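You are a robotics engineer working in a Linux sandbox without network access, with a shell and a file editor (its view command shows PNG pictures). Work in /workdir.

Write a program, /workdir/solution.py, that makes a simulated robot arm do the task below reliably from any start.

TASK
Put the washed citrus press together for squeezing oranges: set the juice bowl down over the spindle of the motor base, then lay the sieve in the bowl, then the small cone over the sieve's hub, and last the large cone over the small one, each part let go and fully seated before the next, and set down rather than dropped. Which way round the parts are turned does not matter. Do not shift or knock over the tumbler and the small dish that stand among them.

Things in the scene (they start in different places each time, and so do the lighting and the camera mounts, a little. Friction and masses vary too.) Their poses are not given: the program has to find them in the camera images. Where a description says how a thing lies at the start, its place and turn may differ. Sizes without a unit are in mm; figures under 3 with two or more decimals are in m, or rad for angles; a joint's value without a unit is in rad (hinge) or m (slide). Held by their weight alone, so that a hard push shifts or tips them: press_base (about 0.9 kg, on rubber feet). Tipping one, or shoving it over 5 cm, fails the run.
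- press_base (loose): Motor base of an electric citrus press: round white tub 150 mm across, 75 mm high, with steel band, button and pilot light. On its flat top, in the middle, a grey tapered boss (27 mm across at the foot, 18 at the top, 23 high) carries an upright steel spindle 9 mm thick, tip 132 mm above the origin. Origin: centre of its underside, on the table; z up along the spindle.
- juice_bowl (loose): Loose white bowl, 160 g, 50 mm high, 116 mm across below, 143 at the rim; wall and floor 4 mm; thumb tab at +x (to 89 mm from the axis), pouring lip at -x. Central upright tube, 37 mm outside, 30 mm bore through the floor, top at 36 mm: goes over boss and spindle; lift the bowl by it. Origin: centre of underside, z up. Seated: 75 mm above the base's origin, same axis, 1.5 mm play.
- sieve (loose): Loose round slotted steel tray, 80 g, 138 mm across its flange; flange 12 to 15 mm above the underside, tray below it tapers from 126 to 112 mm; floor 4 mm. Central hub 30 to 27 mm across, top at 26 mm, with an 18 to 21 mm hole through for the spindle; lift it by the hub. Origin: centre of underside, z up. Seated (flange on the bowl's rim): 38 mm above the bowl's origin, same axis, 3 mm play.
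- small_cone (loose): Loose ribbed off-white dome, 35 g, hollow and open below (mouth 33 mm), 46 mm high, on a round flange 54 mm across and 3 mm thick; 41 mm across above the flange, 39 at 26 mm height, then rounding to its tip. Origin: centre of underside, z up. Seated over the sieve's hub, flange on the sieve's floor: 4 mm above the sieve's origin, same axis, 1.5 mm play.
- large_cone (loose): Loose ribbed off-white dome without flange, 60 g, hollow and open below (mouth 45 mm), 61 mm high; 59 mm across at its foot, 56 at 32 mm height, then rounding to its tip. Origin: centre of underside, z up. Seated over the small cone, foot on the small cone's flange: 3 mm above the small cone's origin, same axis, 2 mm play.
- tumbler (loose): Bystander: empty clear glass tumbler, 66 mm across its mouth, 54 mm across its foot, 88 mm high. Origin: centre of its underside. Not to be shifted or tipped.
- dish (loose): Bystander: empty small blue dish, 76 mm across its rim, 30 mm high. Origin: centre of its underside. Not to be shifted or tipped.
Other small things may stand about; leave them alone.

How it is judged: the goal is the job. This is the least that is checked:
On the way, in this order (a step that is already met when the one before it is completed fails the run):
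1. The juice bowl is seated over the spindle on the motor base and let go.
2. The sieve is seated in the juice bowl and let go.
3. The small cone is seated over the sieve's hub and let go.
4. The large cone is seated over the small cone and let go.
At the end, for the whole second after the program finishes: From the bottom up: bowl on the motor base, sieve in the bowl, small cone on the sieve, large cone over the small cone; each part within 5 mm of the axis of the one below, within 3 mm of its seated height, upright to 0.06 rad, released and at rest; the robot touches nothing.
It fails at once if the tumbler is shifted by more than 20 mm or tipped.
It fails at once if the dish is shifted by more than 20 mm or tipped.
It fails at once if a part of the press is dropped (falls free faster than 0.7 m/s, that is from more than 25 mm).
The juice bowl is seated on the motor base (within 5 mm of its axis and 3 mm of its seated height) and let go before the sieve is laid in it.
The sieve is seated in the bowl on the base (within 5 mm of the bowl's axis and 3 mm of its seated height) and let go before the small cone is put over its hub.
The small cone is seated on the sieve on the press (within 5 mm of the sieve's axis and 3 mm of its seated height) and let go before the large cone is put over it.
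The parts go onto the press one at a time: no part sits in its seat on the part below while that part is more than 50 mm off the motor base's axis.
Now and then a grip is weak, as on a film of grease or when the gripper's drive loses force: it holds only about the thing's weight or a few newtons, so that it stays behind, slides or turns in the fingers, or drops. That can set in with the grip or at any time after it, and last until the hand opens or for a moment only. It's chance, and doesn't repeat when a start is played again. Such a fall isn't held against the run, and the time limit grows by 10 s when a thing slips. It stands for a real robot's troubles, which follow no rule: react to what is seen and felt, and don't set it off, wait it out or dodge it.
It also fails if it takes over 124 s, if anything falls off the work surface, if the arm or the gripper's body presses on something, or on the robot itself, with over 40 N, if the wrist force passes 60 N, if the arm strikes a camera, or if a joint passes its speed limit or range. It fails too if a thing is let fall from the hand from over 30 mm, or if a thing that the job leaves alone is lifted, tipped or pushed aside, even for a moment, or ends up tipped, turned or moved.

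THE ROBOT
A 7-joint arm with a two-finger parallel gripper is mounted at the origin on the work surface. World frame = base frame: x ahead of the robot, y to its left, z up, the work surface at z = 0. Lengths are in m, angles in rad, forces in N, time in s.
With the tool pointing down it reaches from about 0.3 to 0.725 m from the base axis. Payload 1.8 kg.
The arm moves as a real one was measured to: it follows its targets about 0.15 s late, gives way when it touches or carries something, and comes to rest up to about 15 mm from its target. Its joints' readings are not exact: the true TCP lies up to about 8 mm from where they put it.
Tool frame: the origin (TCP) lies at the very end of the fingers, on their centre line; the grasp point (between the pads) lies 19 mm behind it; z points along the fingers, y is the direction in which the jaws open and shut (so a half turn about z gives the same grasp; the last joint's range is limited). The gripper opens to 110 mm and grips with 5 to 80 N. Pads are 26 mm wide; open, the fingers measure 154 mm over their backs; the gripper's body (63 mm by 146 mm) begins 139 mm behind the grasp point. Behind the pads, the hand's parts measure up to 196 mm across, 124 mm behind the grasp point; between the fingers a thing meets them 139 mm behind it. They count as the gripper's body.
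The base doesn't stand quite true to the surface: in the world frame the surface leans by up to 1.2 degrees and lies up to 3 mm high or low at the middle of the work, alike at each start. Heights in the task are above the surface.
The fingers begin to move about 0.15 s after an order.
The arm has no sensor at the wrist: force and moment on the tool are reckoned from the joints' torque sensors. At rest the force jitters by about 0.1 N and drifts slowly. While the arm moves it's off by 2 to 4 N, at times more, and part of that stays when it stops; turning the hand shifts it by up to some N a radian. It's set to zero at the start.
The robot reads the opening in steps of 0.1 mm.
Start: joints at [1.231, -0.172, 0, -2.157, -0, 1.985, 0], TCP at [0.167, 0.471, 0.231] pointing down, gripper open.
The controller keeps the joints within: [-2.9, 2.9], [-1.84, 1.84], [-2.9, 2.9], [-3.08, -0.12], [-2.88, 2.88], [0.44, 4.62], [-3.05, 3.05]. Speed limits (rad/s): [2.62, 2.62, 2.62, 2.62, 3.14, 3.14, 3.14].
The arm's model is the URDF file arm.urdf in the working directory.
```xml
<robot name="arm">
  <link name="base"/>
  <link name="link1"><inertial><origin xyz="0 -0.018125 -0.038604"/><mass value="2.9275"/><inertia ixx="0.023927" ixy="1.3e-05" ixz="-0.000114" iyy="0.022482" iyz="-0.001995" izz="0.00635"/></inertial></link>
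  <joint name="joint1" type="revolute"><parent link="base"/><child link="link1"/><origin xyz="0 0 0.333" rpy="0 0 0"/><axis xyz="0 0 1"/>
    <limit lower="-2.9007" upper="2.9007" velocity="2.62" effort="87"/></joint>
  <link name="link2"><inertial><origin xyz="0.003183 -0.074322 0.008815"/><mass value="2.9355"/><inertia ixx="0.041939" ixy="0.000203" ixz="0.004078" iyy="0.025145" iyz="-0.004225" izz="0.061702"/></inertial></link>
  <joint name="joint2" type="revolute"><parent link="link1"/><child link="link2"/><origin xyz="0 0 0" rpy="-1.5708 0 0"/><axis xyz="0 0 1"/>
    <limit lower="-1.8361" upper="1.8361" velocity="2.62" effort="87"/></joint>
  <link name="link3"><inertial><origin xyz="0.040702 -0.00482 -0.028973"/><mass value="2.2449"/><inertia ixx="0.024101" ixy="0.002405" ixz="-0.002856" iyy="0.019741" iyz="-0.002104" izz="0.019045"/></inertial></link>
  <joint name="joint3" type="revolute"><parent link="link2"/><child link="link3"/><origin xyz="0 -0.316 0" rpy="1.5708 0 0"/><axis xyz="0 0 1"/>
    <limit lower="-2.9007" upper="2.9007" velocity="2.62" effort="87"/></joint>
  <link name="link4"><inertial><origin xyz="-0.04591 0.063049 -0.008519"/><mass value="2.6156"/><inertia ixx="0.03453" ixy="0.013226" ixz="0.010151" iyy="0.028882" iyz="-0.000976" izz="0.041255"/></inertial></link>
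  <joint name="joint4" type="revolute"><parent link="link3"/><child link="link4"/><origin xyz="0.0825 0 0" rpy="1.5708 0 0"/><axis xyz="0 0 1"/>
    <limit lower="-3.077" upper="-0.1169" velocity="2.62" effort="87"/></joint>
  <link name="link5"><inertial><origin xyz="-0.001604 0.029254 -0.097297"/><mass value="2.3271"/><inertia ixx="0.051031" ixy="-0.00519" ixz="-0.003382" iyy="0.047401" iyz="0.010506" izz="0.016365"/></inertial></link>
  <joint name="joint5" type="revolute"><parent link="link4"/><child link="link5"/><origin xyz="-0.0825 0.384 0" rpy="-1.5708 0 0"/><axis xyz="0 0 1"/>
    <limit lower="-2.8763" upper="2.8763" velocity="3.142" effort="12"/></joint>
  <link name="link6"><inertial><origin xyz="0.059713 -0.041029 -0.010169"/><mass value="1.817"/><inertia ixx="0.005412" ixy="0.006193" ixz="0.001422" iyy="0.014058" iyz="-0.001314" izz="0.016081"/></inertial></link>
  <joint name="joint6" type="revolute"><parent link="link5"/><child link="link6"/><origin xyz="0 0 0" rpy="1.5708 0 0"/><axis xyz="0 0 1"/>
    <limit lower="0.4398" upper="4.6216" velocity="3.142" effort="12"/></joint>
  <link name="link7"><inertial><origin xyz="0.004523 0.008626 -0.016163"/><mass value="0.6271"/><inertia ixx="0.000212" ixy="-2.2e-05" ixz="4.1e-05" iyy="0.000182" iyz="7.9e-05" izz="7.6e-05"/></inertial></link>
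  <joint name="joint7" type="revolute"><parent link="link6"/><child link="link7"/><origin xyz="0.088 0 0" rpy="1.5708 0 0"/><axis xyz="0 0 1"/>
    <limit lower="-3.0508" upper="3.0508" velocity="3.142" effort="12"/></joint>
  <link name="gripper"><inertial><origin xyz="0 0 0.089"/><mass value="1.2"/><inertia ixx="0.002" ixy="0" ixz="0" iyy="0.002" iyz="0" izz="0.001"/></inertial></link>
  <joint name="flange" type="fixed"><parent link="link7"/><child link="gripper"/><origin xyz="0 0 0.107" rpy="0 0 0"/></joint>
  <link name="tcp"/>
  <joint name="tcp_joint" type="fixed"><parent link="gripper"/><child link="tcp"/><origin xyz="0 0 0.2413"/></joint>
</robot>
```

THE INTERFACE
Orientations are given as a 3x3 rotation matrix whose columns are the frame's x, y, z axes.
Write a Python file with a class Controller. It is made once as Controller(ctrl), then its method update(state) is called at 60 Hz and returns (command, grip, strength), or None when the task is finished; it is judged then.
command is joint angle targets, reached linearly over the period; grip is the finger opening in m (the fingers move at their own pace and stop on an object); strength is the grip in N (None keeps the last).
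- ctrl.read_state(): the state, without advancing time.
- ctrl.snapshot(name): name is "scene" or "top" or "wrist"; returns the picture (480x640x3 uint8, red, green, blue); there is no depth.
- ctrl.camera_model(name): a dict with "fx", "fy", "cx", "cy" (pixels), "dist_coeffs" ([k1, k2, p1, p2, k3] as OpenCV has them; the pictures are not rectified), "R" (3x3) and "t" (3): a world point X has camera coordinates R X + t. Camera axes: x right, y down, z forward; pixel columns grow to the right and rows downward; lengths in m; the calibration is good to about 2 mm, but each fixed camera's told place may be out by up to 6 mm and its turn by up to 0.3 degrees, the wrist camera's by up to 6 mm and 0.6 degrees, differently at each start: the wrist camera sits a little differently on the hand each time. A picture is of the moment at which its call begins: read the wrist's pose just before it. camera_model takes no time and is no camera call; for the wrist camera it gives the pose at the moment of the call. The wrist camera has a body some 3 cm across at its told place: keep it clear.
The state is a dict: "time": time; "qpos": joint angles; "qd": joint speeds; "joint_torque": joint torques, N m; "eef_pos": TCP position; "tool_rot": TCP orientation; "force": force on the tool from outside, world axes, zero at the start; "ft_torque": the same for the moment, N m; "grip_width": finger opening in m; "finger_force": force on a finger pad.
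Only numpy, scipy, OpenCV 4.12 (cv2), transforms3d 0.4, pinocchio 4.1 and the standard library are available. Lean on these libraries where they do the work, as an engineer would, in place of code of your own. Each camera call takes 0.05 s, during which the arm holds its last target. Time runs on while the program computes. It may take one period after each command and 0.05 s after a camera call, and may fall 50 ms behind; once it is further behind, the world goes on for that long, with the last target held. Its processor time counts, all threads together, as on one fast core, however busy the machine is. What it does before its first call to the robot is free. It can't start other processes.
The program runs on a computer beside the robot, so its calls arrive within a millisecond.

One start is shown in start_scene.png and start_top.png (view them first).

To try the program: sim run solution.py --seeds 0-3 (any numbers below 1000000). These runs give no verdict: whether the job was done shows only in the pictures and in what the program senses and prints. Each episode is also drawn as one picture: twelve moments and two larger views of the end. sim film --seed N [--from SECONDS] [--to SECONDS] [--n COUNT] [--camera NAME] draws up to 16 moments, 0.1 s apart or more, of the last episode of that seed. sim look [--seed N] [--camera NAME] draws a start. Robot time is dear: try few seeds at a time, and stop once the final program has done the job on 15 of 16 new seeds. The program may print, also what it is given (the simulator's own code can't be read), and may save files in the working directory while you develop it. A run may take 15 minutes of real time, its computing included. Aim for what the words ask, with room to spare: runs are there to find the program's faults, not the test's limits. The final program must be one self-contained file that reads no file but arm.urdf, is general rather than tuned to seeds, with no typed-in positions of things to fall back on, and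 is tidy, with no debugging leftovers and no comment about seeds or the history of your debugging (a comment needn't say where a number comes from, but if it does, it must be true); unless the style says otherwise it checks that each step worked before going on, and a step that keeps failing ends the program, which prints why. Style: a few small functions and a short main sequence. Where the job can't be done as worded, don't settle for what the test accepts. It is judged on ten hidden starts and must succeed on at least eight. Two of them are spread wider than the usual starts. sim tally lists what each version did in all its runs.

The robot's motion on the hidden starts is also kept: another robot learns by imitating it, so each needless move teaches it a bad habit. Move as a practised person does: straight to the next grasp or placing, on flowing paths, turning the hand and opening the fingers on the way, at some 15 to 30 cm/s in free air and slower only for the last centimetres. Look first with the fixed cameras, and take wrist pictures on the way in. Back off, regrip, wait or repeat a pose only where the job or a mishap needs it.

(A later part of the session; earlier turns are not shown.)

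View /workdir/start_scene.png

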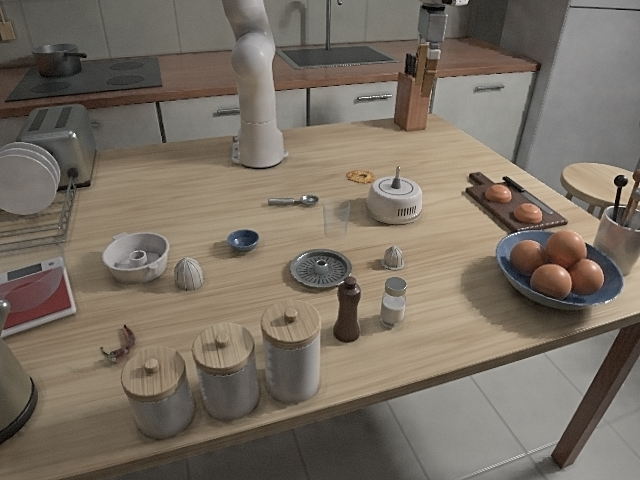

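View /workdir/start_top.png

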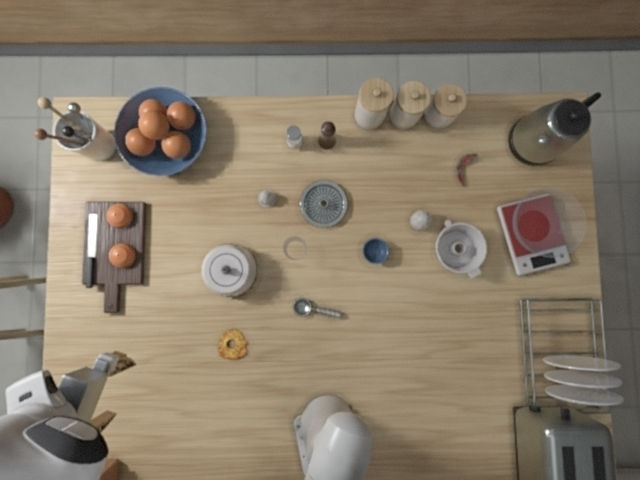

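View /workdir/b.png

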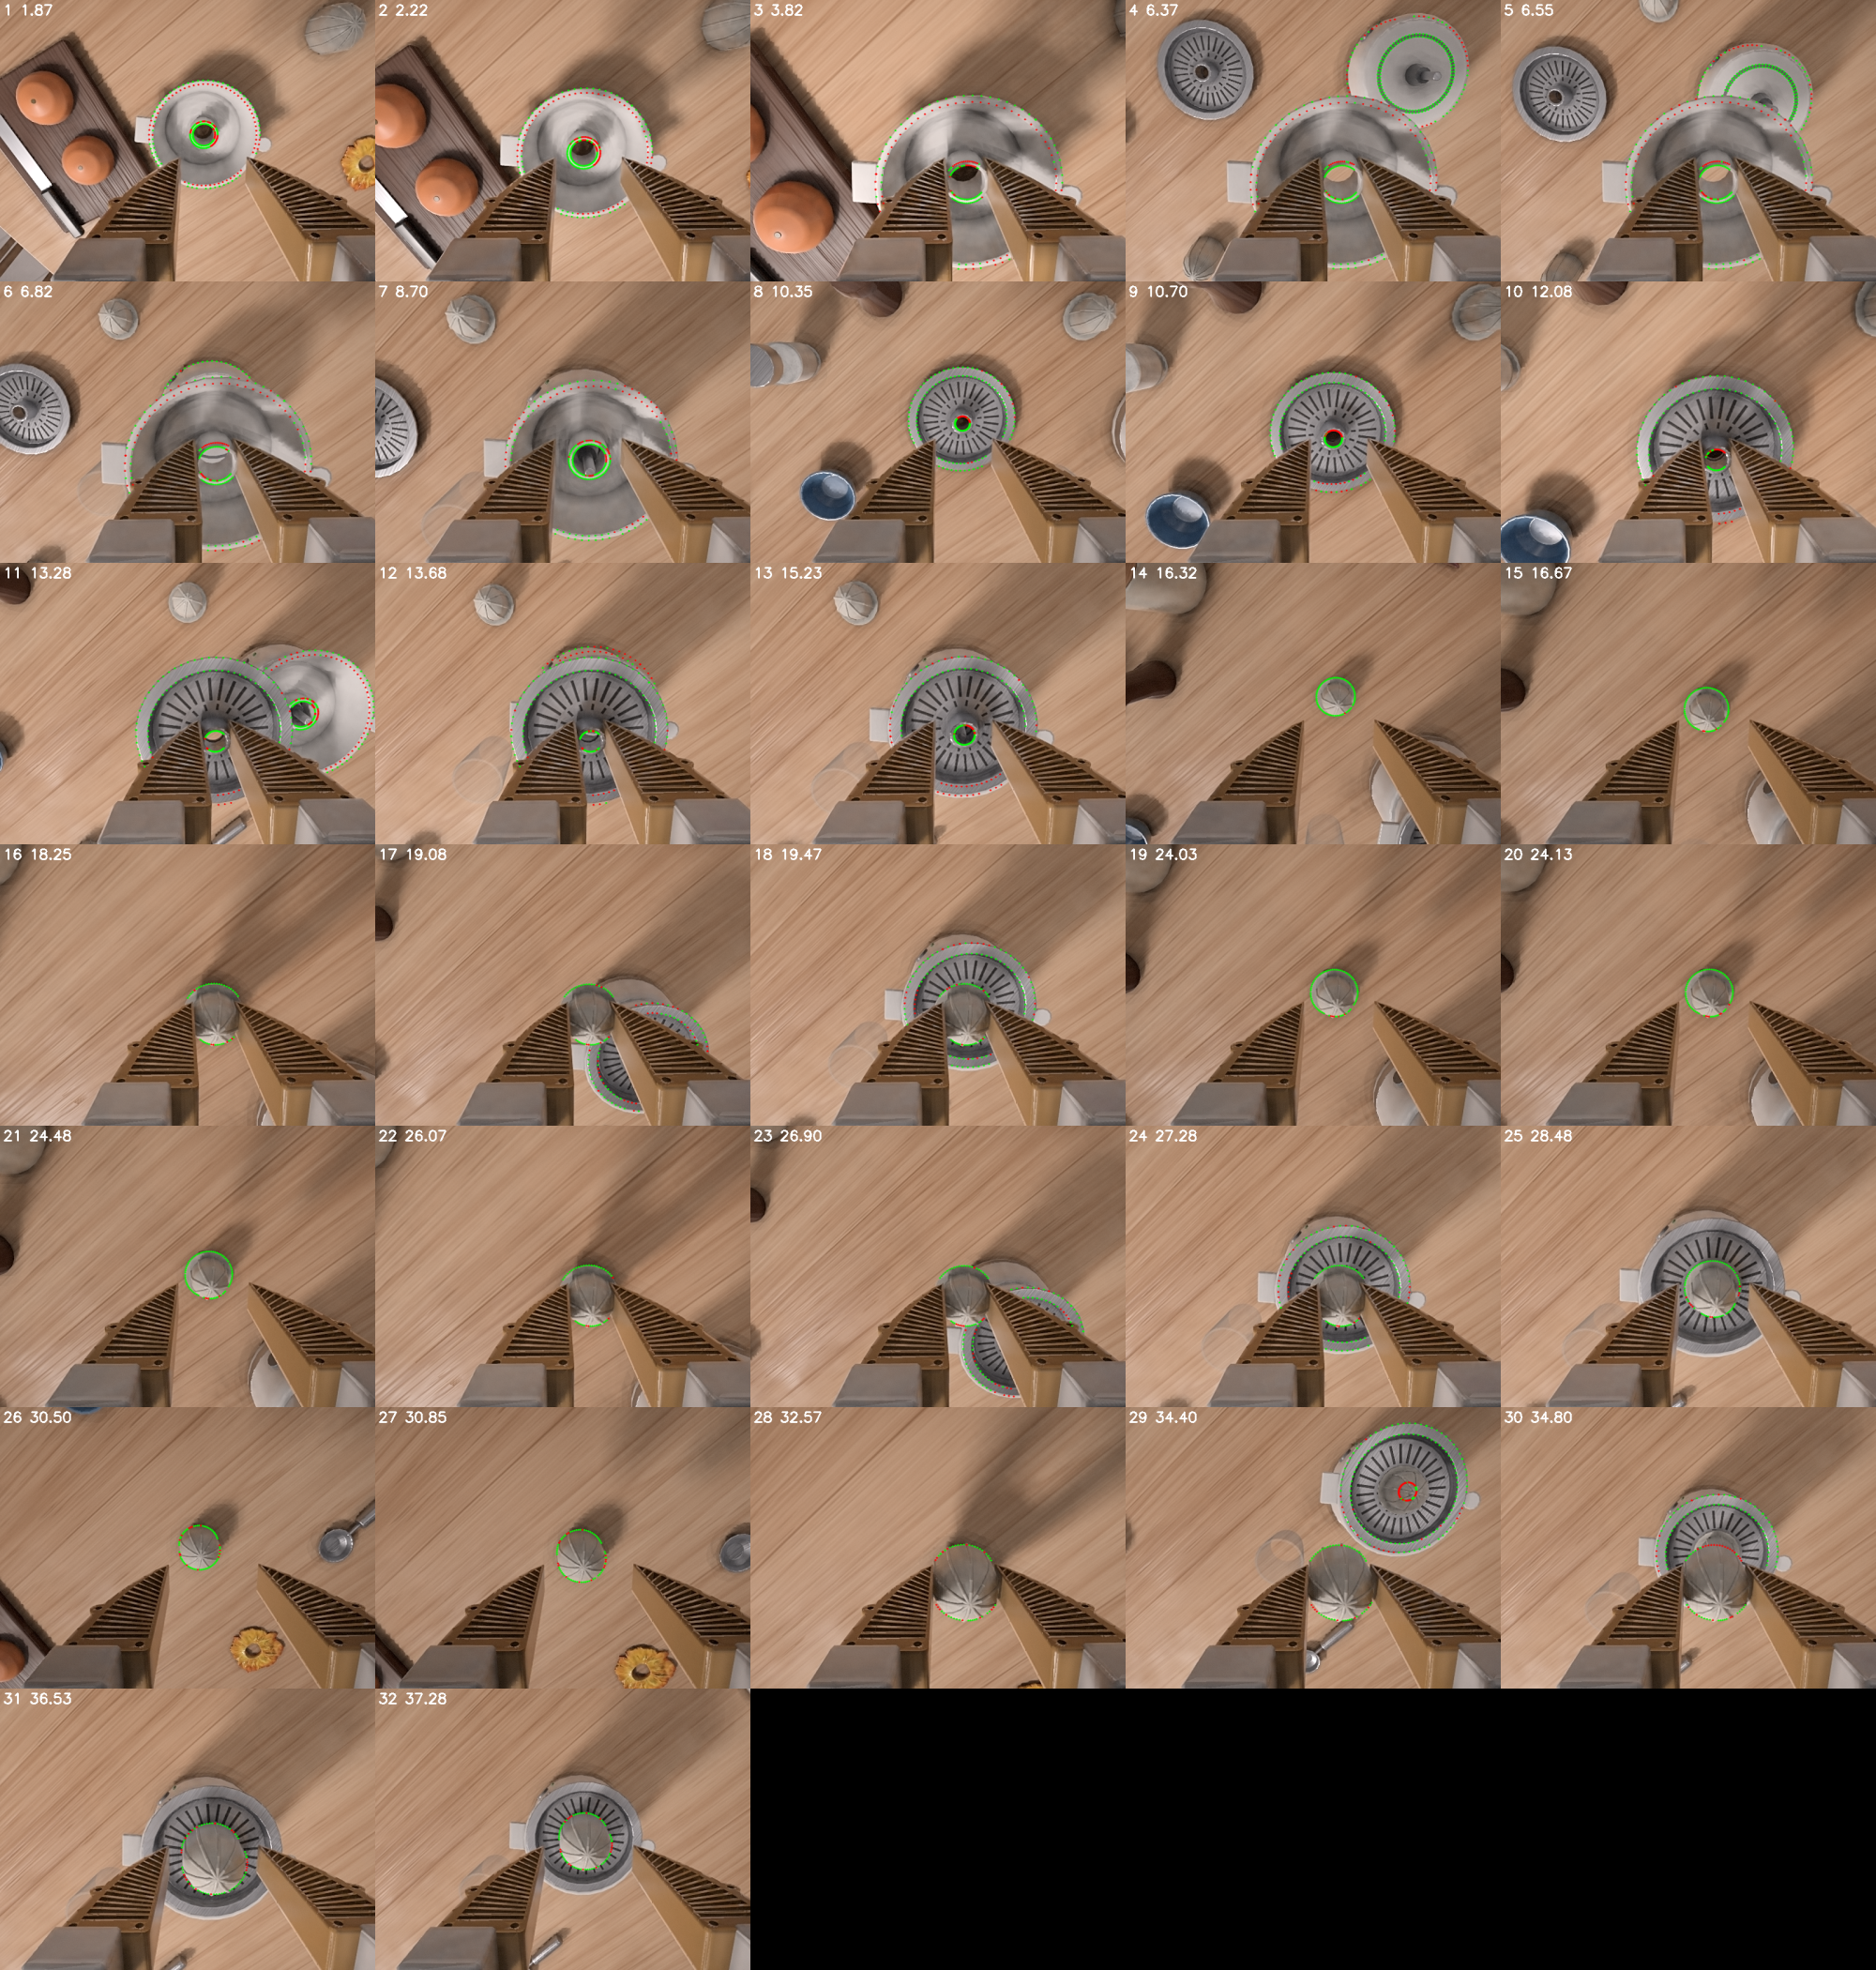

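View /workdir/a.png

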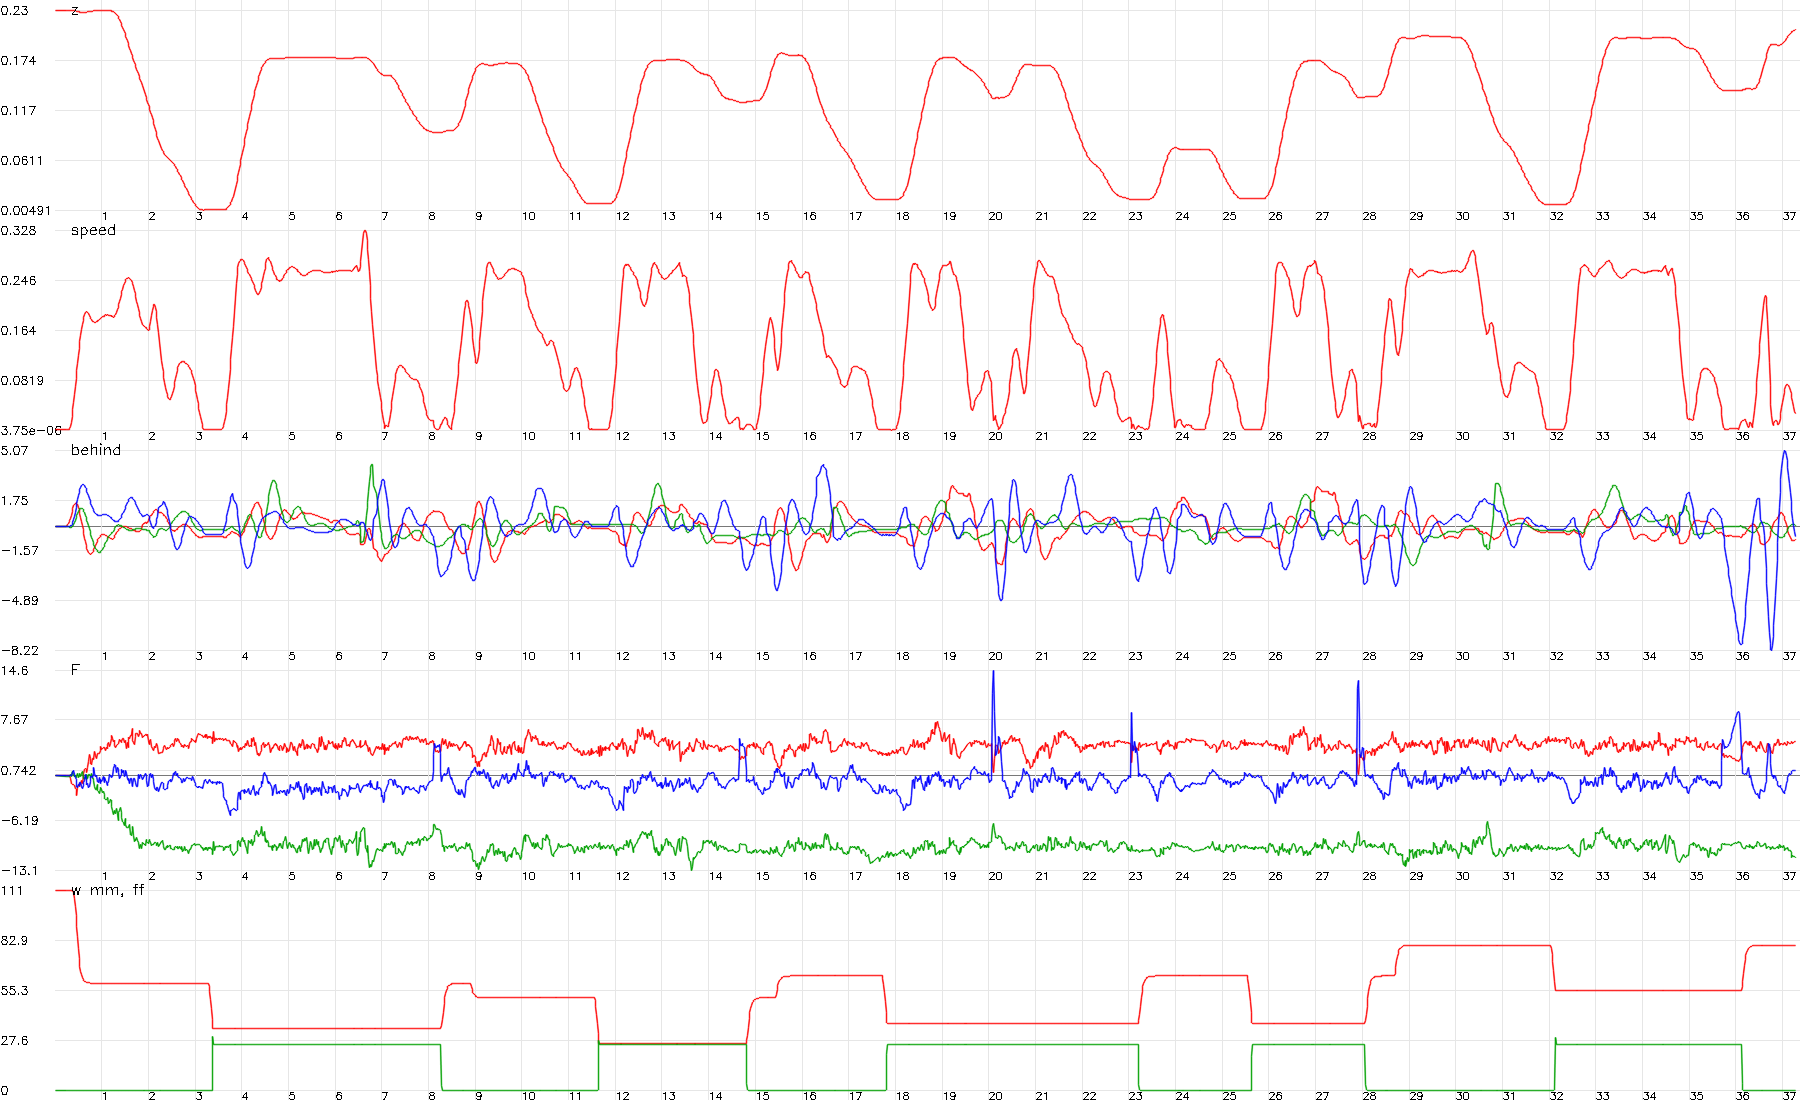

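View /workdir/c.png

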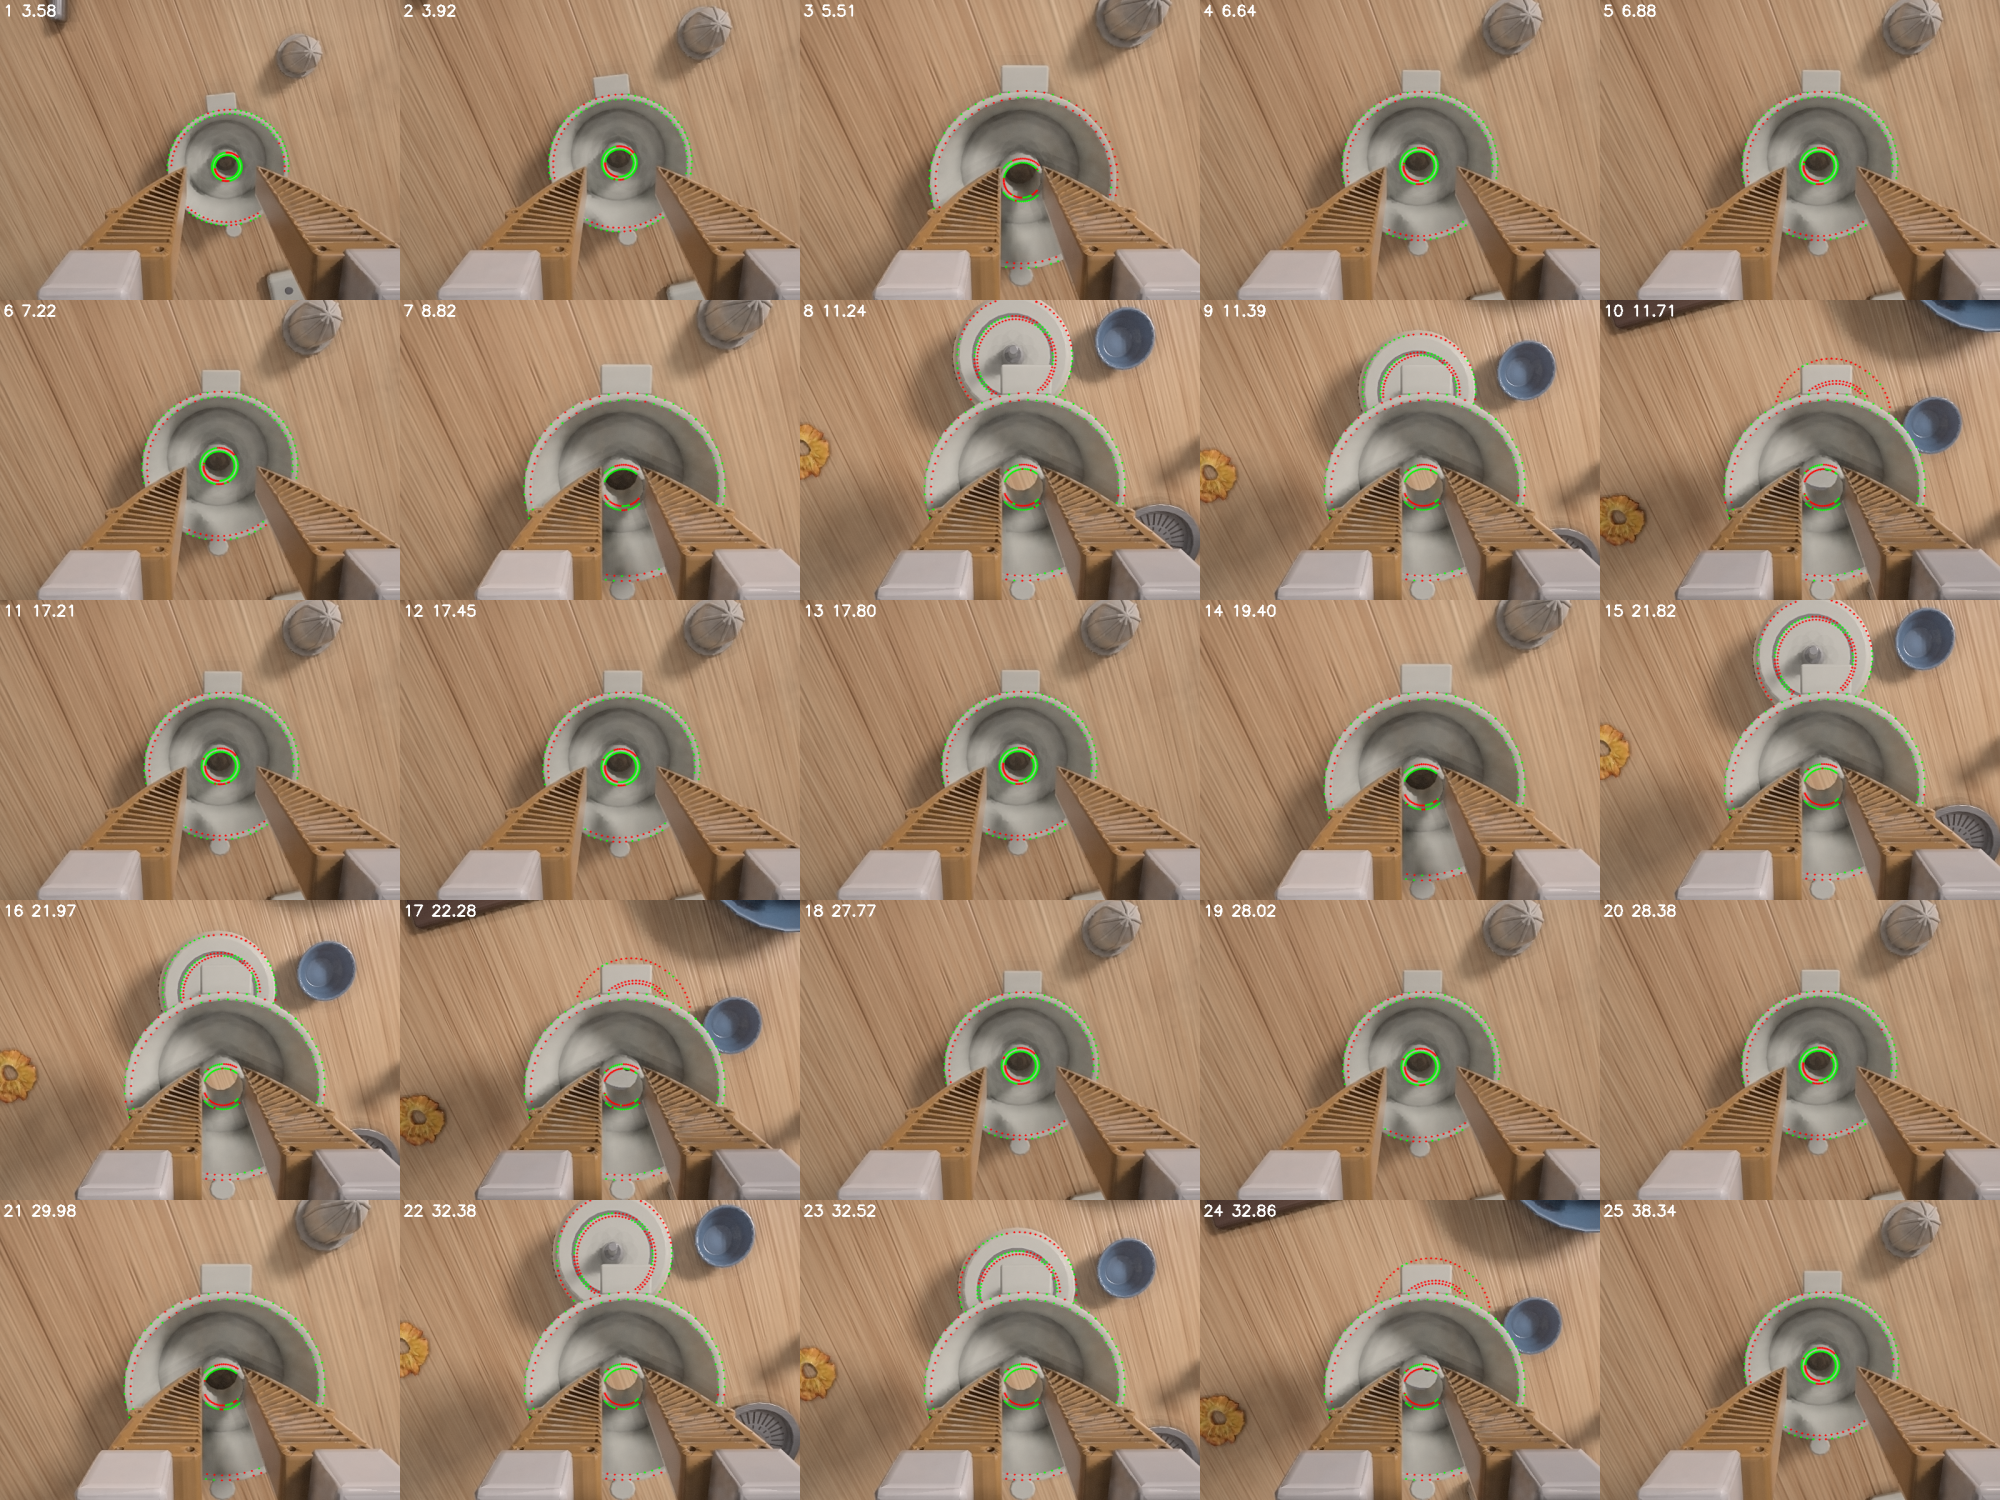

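```bash
cd /workdir; cat > t12.py <<'E'
import pickle,numpy as np, solution as S
from scipy.optimize import least_squares
np.set_printoptions(precision=1,suppress=True,linewidth=170)
def view(L,i):
    st,m,im=L['pics'][i]; v=S.View(m,im); R=st['tool_rot']; p=st['eef_pos']; v.rebase(R,p); v.rebase(*L['mount'])
    for s in(-1,1): v.hide(S.finger_points(s,st['grip_width']))
    v.rebase(R.T,-R.T@p); return v
def touches(L):
    lg=L['log']; return [(lg[i][0]['time'],round(lg[i][0]['eef_pos'][2]*1e3,1),lg[i][4]) for i in range(1,len(lg)) if lg[i][4]!=lg[i-1][4] and (lg[i-1][4]=='set_down' or lg[i][4]=='carry')]
if __name__=='__main__':
  for f,a,b in (('r24507595',5.0,5.7),('r24523608',25.7,26.5)):
    L=pickle.load(open('runs/%s.pkl'%f,'rb'))
    print([('%.2f z%.0f w%.1f f%.1f'%(l[0]['time'],l[0]['eef_pos'][2]*1e3,l[0]['grip_width']*1e3,l[0]['finger_force'])) for l in L['log'][::2] if a<l[0]['time']<b])
  for f in('r24512381','r24523608'): print(touches(pickle.load(open('runs/%s.pkl'%f,'rb'))))
E
python t12.py
cat > t13.py <<'E'
exec(open('t11.py').read().split('ims=')[0])
import cv2
ims=[]
for k in (3,4,5,9,11,13,28,35,37,0):
    s=S.Survey(C(load(k))); veil = [g.clip(0, 0.25) * (cv2.dilate(g, np.ones((7, 7))) < 0.6) for g in s.grey]
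    print(k,[(round(float(a),2),p[:2]) for a,p in [s.likeness(veil, "tumbler", p) for p in S.round_blobs(s.top, veil[0], 0.032)]])
    ims.append(np.clip(100+s.grey[0]*300,0,255)[110:340,130:520])
cv2.imwrite('a.png',np.vstack([np.hstack(ims[i:i+5]) for i in (0,5)]).astype(np.uint8))
E
python t13.py | sed 's/array//g'
```

View /workdir/a.png

```text
['5.01 z18 w57.5 f0.0', '5.04 z18 w49.9 f0.0', '5.08 z18 w39.1 f0.0', '5.11 z18 w34.0 f25.0', '5.14 z18 w34.0 f25.0', '5.17 z18 w34.0 f25.0', '5.21 z18 w34.0 f25.0', '5.24 z18 w34.0 f25.0', '5.28 z18 w34.0 f25.0', '5.31 z19 w34.3 f10.1', '5.34 z19 w35.1 f4.2', '5.38 z20 w35.2 f3.3', '5.41 z22 w35.2 f3.1', '5.44 z25 w35.1 f3.0', '5.47 z28 w35.0 f3.0', '5.51 z33 w34.8 f3.0', '5.59 z50 w18.8 f0.0', '5.62 z58 w9.3 f0.0', '5.66 z66 w4.7 f0.0', '5.69 z72 w2.3 f0.0']
['25.73 z14 w65.8 f0.0', '25.76 z14 w55.7 f26.8', '25.79 z14 w55.7 f24.9', '25.82 z14 w55.7 f24.9', '25.86 z14 w55.7 f24.9', '25.89 z14 w55.7 f24.9', '25.93 z14 w55.7 f24.9', '25.96 z14 w55.5 f11.2', '25.99 z15 w56.0 f8.0', '26.02 z16 w56.1 f7.3', '26.06 z17 w55.9 f7.1', '26.09 z20 w54.9 f6.8', '26.12 z23 w53.5 f7.2', '26.16 z27 w53.1 f7.1', '26.24 z42 w43.4 f7.6', '26.27 z51 w33.4 f7.2', '26.31 z60 w20.5 f1.0', '26.34 z68 w10.1 f0.0', '26.38 z72 w5.1 f0.0', '26.41 z74 w2.5 f0.0', '26.44 z74 w3.3 f0.0', '26.48 z71 w10.9 f0.0']
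[(3.4667, np.float64(4.9), 'carry'), (8.1167, np.float64(92.1), 'let_go'), (11.7333, np.float64(12.0), 'carry'), (14.65, np.float64(126.2), 'let_go'), (17.9, np.float64(16.6), 'carry'), (20.0833, np.float64(130.7), 'recover'), (25.7167, np.float64(17.3), 'carry'), (27.9, np.float64(131.3), 'let_go'), (32.2167, np.float64(11.3), 'carry'), (35.9667, np.float64(139.4), 'let_go')]
[(3.1583, np.float64(5.3), 'carry'), (7.3417, np.float64(93.0), 'let_go'), (11.4583, np.float64(13.4), 'carry'), (14.8417, np.float64(127.3), 'let_go'), (19.125, np.float64(4.1), 'carry'), (22.525, np.float64(129.9), 'let_go'), (25.8417, np.float64(14.2), 'carry'), (29.2083, np.float64(15.4), 'carry'), (31.6917, np.float64(138.4), 'let_go')]
3 [(0.14, ([0.49, 0.55])), (0.12, ([0.39, 0.54])), (0.08, ([0.39, 0.59])), (0.05, ([ 0.7 , -0.27])), (0.08, ([0.32, 0.6 ])), (0.07, ([0.51, 0.62])), (0.13, ([ 0.15, -0.58])), (0.04, ([ 0.16, -0.73])), (0.07, ([ 0.28, -0.58])), (0.1, ([ 0.31, -0.63]))]
4 [(0.12, ([0.41, 0.51])), (0.14, ([0.5, 0.5])), (0.1, ([0.36, 0.57])), (0.08, ([0.53, 0.56])), (0.09, ([ 0.69, -0.27])), (0.09, ([ 0.15, -0.71])), (0.15, ([ 0.31, -0.62])), (0.12, ([ 0.31, -0.67])), (0.08, ([ 0.12, -0.53])), (0.08, ([ 0.13, -0.62]))]
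5 [(0.13, ([ 0.31, -0.59])), (0.09, ([ 0.26, -0.58])), (0.06, ([ 0.14, -0.54])), (0.03, ([ 0.19, -0.76])), (0.09, ([ 0.31, -0.7 ])), (0.07, ([0.18, 0.68])), (0.07, ([ 0.49, -0.39])), (0.08, ([ 0.31, -0.64])), (0.06, ([0.12, 0.58])), (0.03, ([ 0.5 , -0.47]))]
9 [(0.1, ([0.41, 0.59])), (0.05, ([ 0.66, -0.21])), (0.1, ([0.52, 0.49])), (0.06, ([ 0.18, -0.74])), (0.1, ([0.56, 0.48])), (0.08, ([ 0.27, -0.54])), (0.11, ([ 0.32, -0.62])), (0.05, ([ 0.32, -0.7 ])), (0.08, ([ 0.21, -0.54])), (0.11, ([ 0.17, -0.55]))]
11 [(0.08, ([0.4 , 0.58])), (0.12, ([0.42, 0.54])), (0.13, ([0.32, 0.58])), (0.09, ([ 0.19, -0.56])), (0.06, ([ 0.31, -0.71])), (0.06, ([ 0.27, -0.57])), (0.12, ([ 0.24, -0.58])), (0.11, ([ 0.16, -0.57])), (0.11, ([ 0.31, -0.63])), (0.08, ([0.52, 0.51]))]
13 [(0.09, ([ 0.32, -0.71])), (0.11, ([ 0.28, -0.57])), (0.12, ([ 0.31, -0.63])), (0.08, ([0.45, 0.54])), (0.09, ([ 0.15, -0.54])), (0.08, ([0.58, 0.52])), (0.1, ([ 0.23, -0.57])), (0.03, ([0.66, 0.45])), (0.14, ([ 0.26, -0.58])), (0.04, ([0.45, 0.6 ]))]
28 [(0.1, ([ 0.16, -0.73])), (0.16, ([ 0.31, -0.63])), (0.06, ([ 0.31, -0.7 ])), (0.08, ([0.46, 0.6 ])), (0.12, ([ 0.19, -0.63])), (0.03, ([0.2 , 0.73])), (0.04, ([ 0.43, -0.19])), (0.07, ([ 0.38, -0.18])), (0.14, ([ 0.11, -0.62])), (0.03, ([0.23, 0.58]))]
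35 [(0.13, ([ 0.16, -0.71])), (0.11, ([0.48, 0.58])), (0.06, ([ 0.65, -0.24])), (0.16, ([ 0.31, -0.63])), (0.17, ([ 0.1 , -0.65])), (0.08, ([0.46, 0.61])), (0.11, ([ 0.32, -0.68])), (0.08, ([ 0.32, -0.7 ])), (0.05, ([0.35, 0.63])), (0.08, ([0.36, 0.58]))]
37 [(0.07, ([ 0.28, -0.57])), (0.05, ([0.1 , 0.56])), (0.06, ([0.69, 0.24])), (0.05, ([ 0.16, -0.65])), (0.1, ([ 0.32, -0.63])), (0.04, ([ 0.15, -0.74])), (0.09, ([0.17, 0.73])), (0.06, ([ 0.6 , -0.52])), (0.11, ([ 0.15, -0.7 ])), (0.04, ([ 0.51, -0.55]))]
0 [(0.15, ([0.42, 0.57])), (0.11, ([0.54, 0.55])), (0.09, ([0.44, 0.64])), (0.08, ([ 0.17, -0.62])), (0.21, ([ 0.48, -0.05])), (0.06, ([0.33, 0.56])), (0.16, ([0.38, 0.64])), (0.1, ([ 0.16, -0.69])), (0.13, ([ 0.11, -0.56])), (0.1, ([ 0.16, -0.72]))]
```

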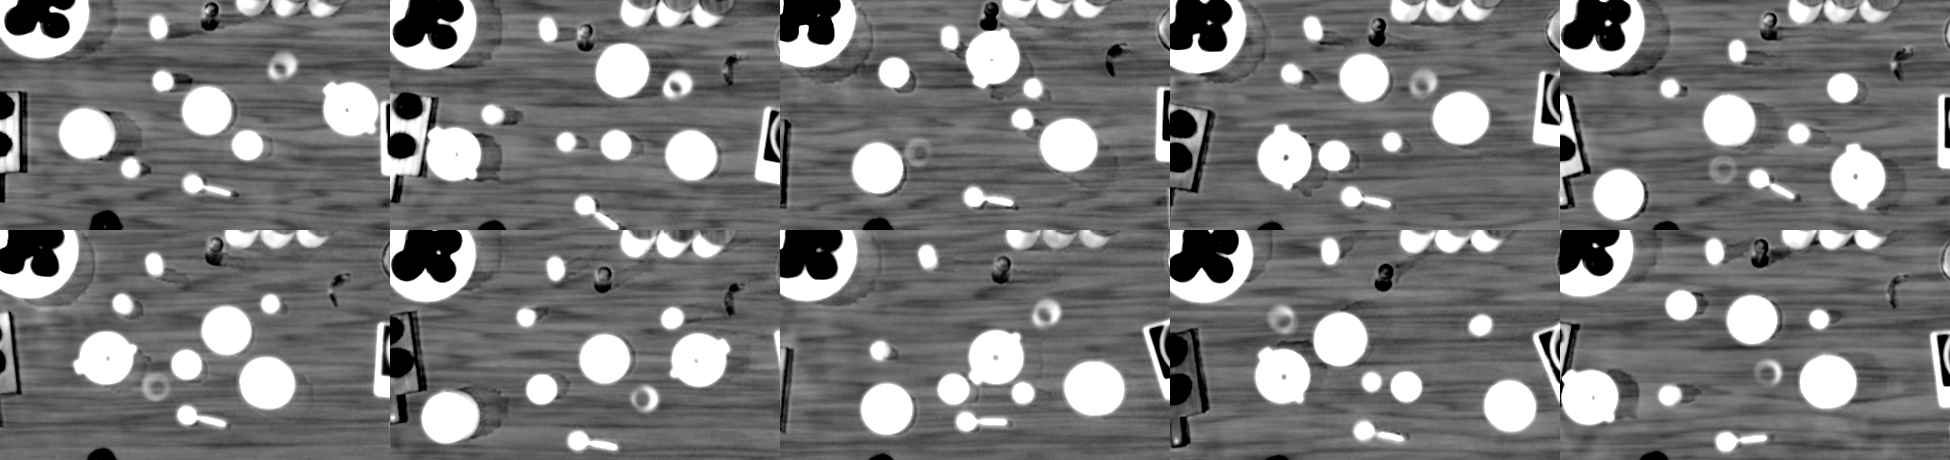

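```bash
cd /workdir; cat > t14.py <<'E'
from t12 import *
A=pickle.load(open('runs/r24512381.pkl','rb')); B=pickle.load(open('runs/r24523608.pkl','rb'))
sets={'small cone':([0,3,26,33,39,46],[(A,(14,15,19,20),'w',8.1),(A,(16,17,18),'h',8.5),(A,(22,23,24),'h',9.1),(A,(25,),'w',122.2),(B,(14,15),'w',-2.8),(B,(16,17,18),'h',6.7),(B,(19,),'w',123.5)],[26.8,26.8,19.5,16,12,2]),
'large cone':([0,32,42,50,61],[(A,(26,27),'w',-2.9),(A,(28,29,30),'h',14.2),(A,(31,32),'w',125.2),(B,(20,21,24),'w',3),(B,(26,27,28),'h',11.9),(B,(29,30),'w',126.5)],[29.5,28,23.5,18,3])}
for name,(zs,S_,r0) in sets.items():
    O=[]
    for L,idx,k,z in S_:
        for i in idx:
            m=[m for m in L['meas'] if m['pic']==i and m['name']==name][0]; v=view(L,i); zz=z*1e-3 if k=='w' else L['pics'][i][0]['eef_pos'][2]-z*1e-3
            off,w=S.nearest_edges(v,m['px'],S.CIRCLE,3); O.append((v,m['px']+off[:,None]*S.CIRCLE,w,m['x'],zz,k))
    def res(p):
        S.PROFILE[name]=list(zip(p[:len(zs)],zs)); X=p[len(zs):].reshape(-1,3)*1e-3; R=[]
        for (v,px,w,x,zz,k),y in zip(O,X): R+=[((v.project(S.silhouette(v,name,y)+y)-px)*S.CIRCLE).sum(1)*w,[(y[2]-zz)*1e3*1]]
        return np.concatenate(R+[(p[:len(zs)]-r0)*.5])
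    r=least_squares(res,np.r_[r0,np.ravel([o[3] for o in O])*1e3],loss='soft_l1',f_scale=1,diff_step=1e-4); print(name,r.x[:len(zs)]); res(r.x)
    print([(o[5],round(float(S.measure(o[0],name,o[3],6,(-5,0,5))[2]-o[4])*1e3,1)) for o in O])
E
python t14.py
```

```text
small cone [27.1 26.4 19.9 16.7 12.   2. ]
[('w', -2.0), ('w', -0.9), ('w', -0.0), ('w', -0.3), ('h', 2.4), ('h', -0.9), ('h', 1.9), ('h', 1.8), ('h', -0.9), ('h', 1.6), ('w', 0.4), ('w', -3.4), ('w', -2.7), ('h', 1.1), ('h', -1.7), ('h', 0.8), ('w', 0.7)]
large cone [29.2 28.4 25.8 18.   3. ]
[('w', -0.2), ('w', -0.3), ('h', -0.4), ('h', -1.3), ('h', -1.8), ('w', 1.6), ('w', 1.8), ('w', -3.3), ('w', -2.6), ('w', -0.5), ('h', -0.6), ('h', -1.3), ('h', 7.0), ('w', 0.4), ('w', -0.1)]
```

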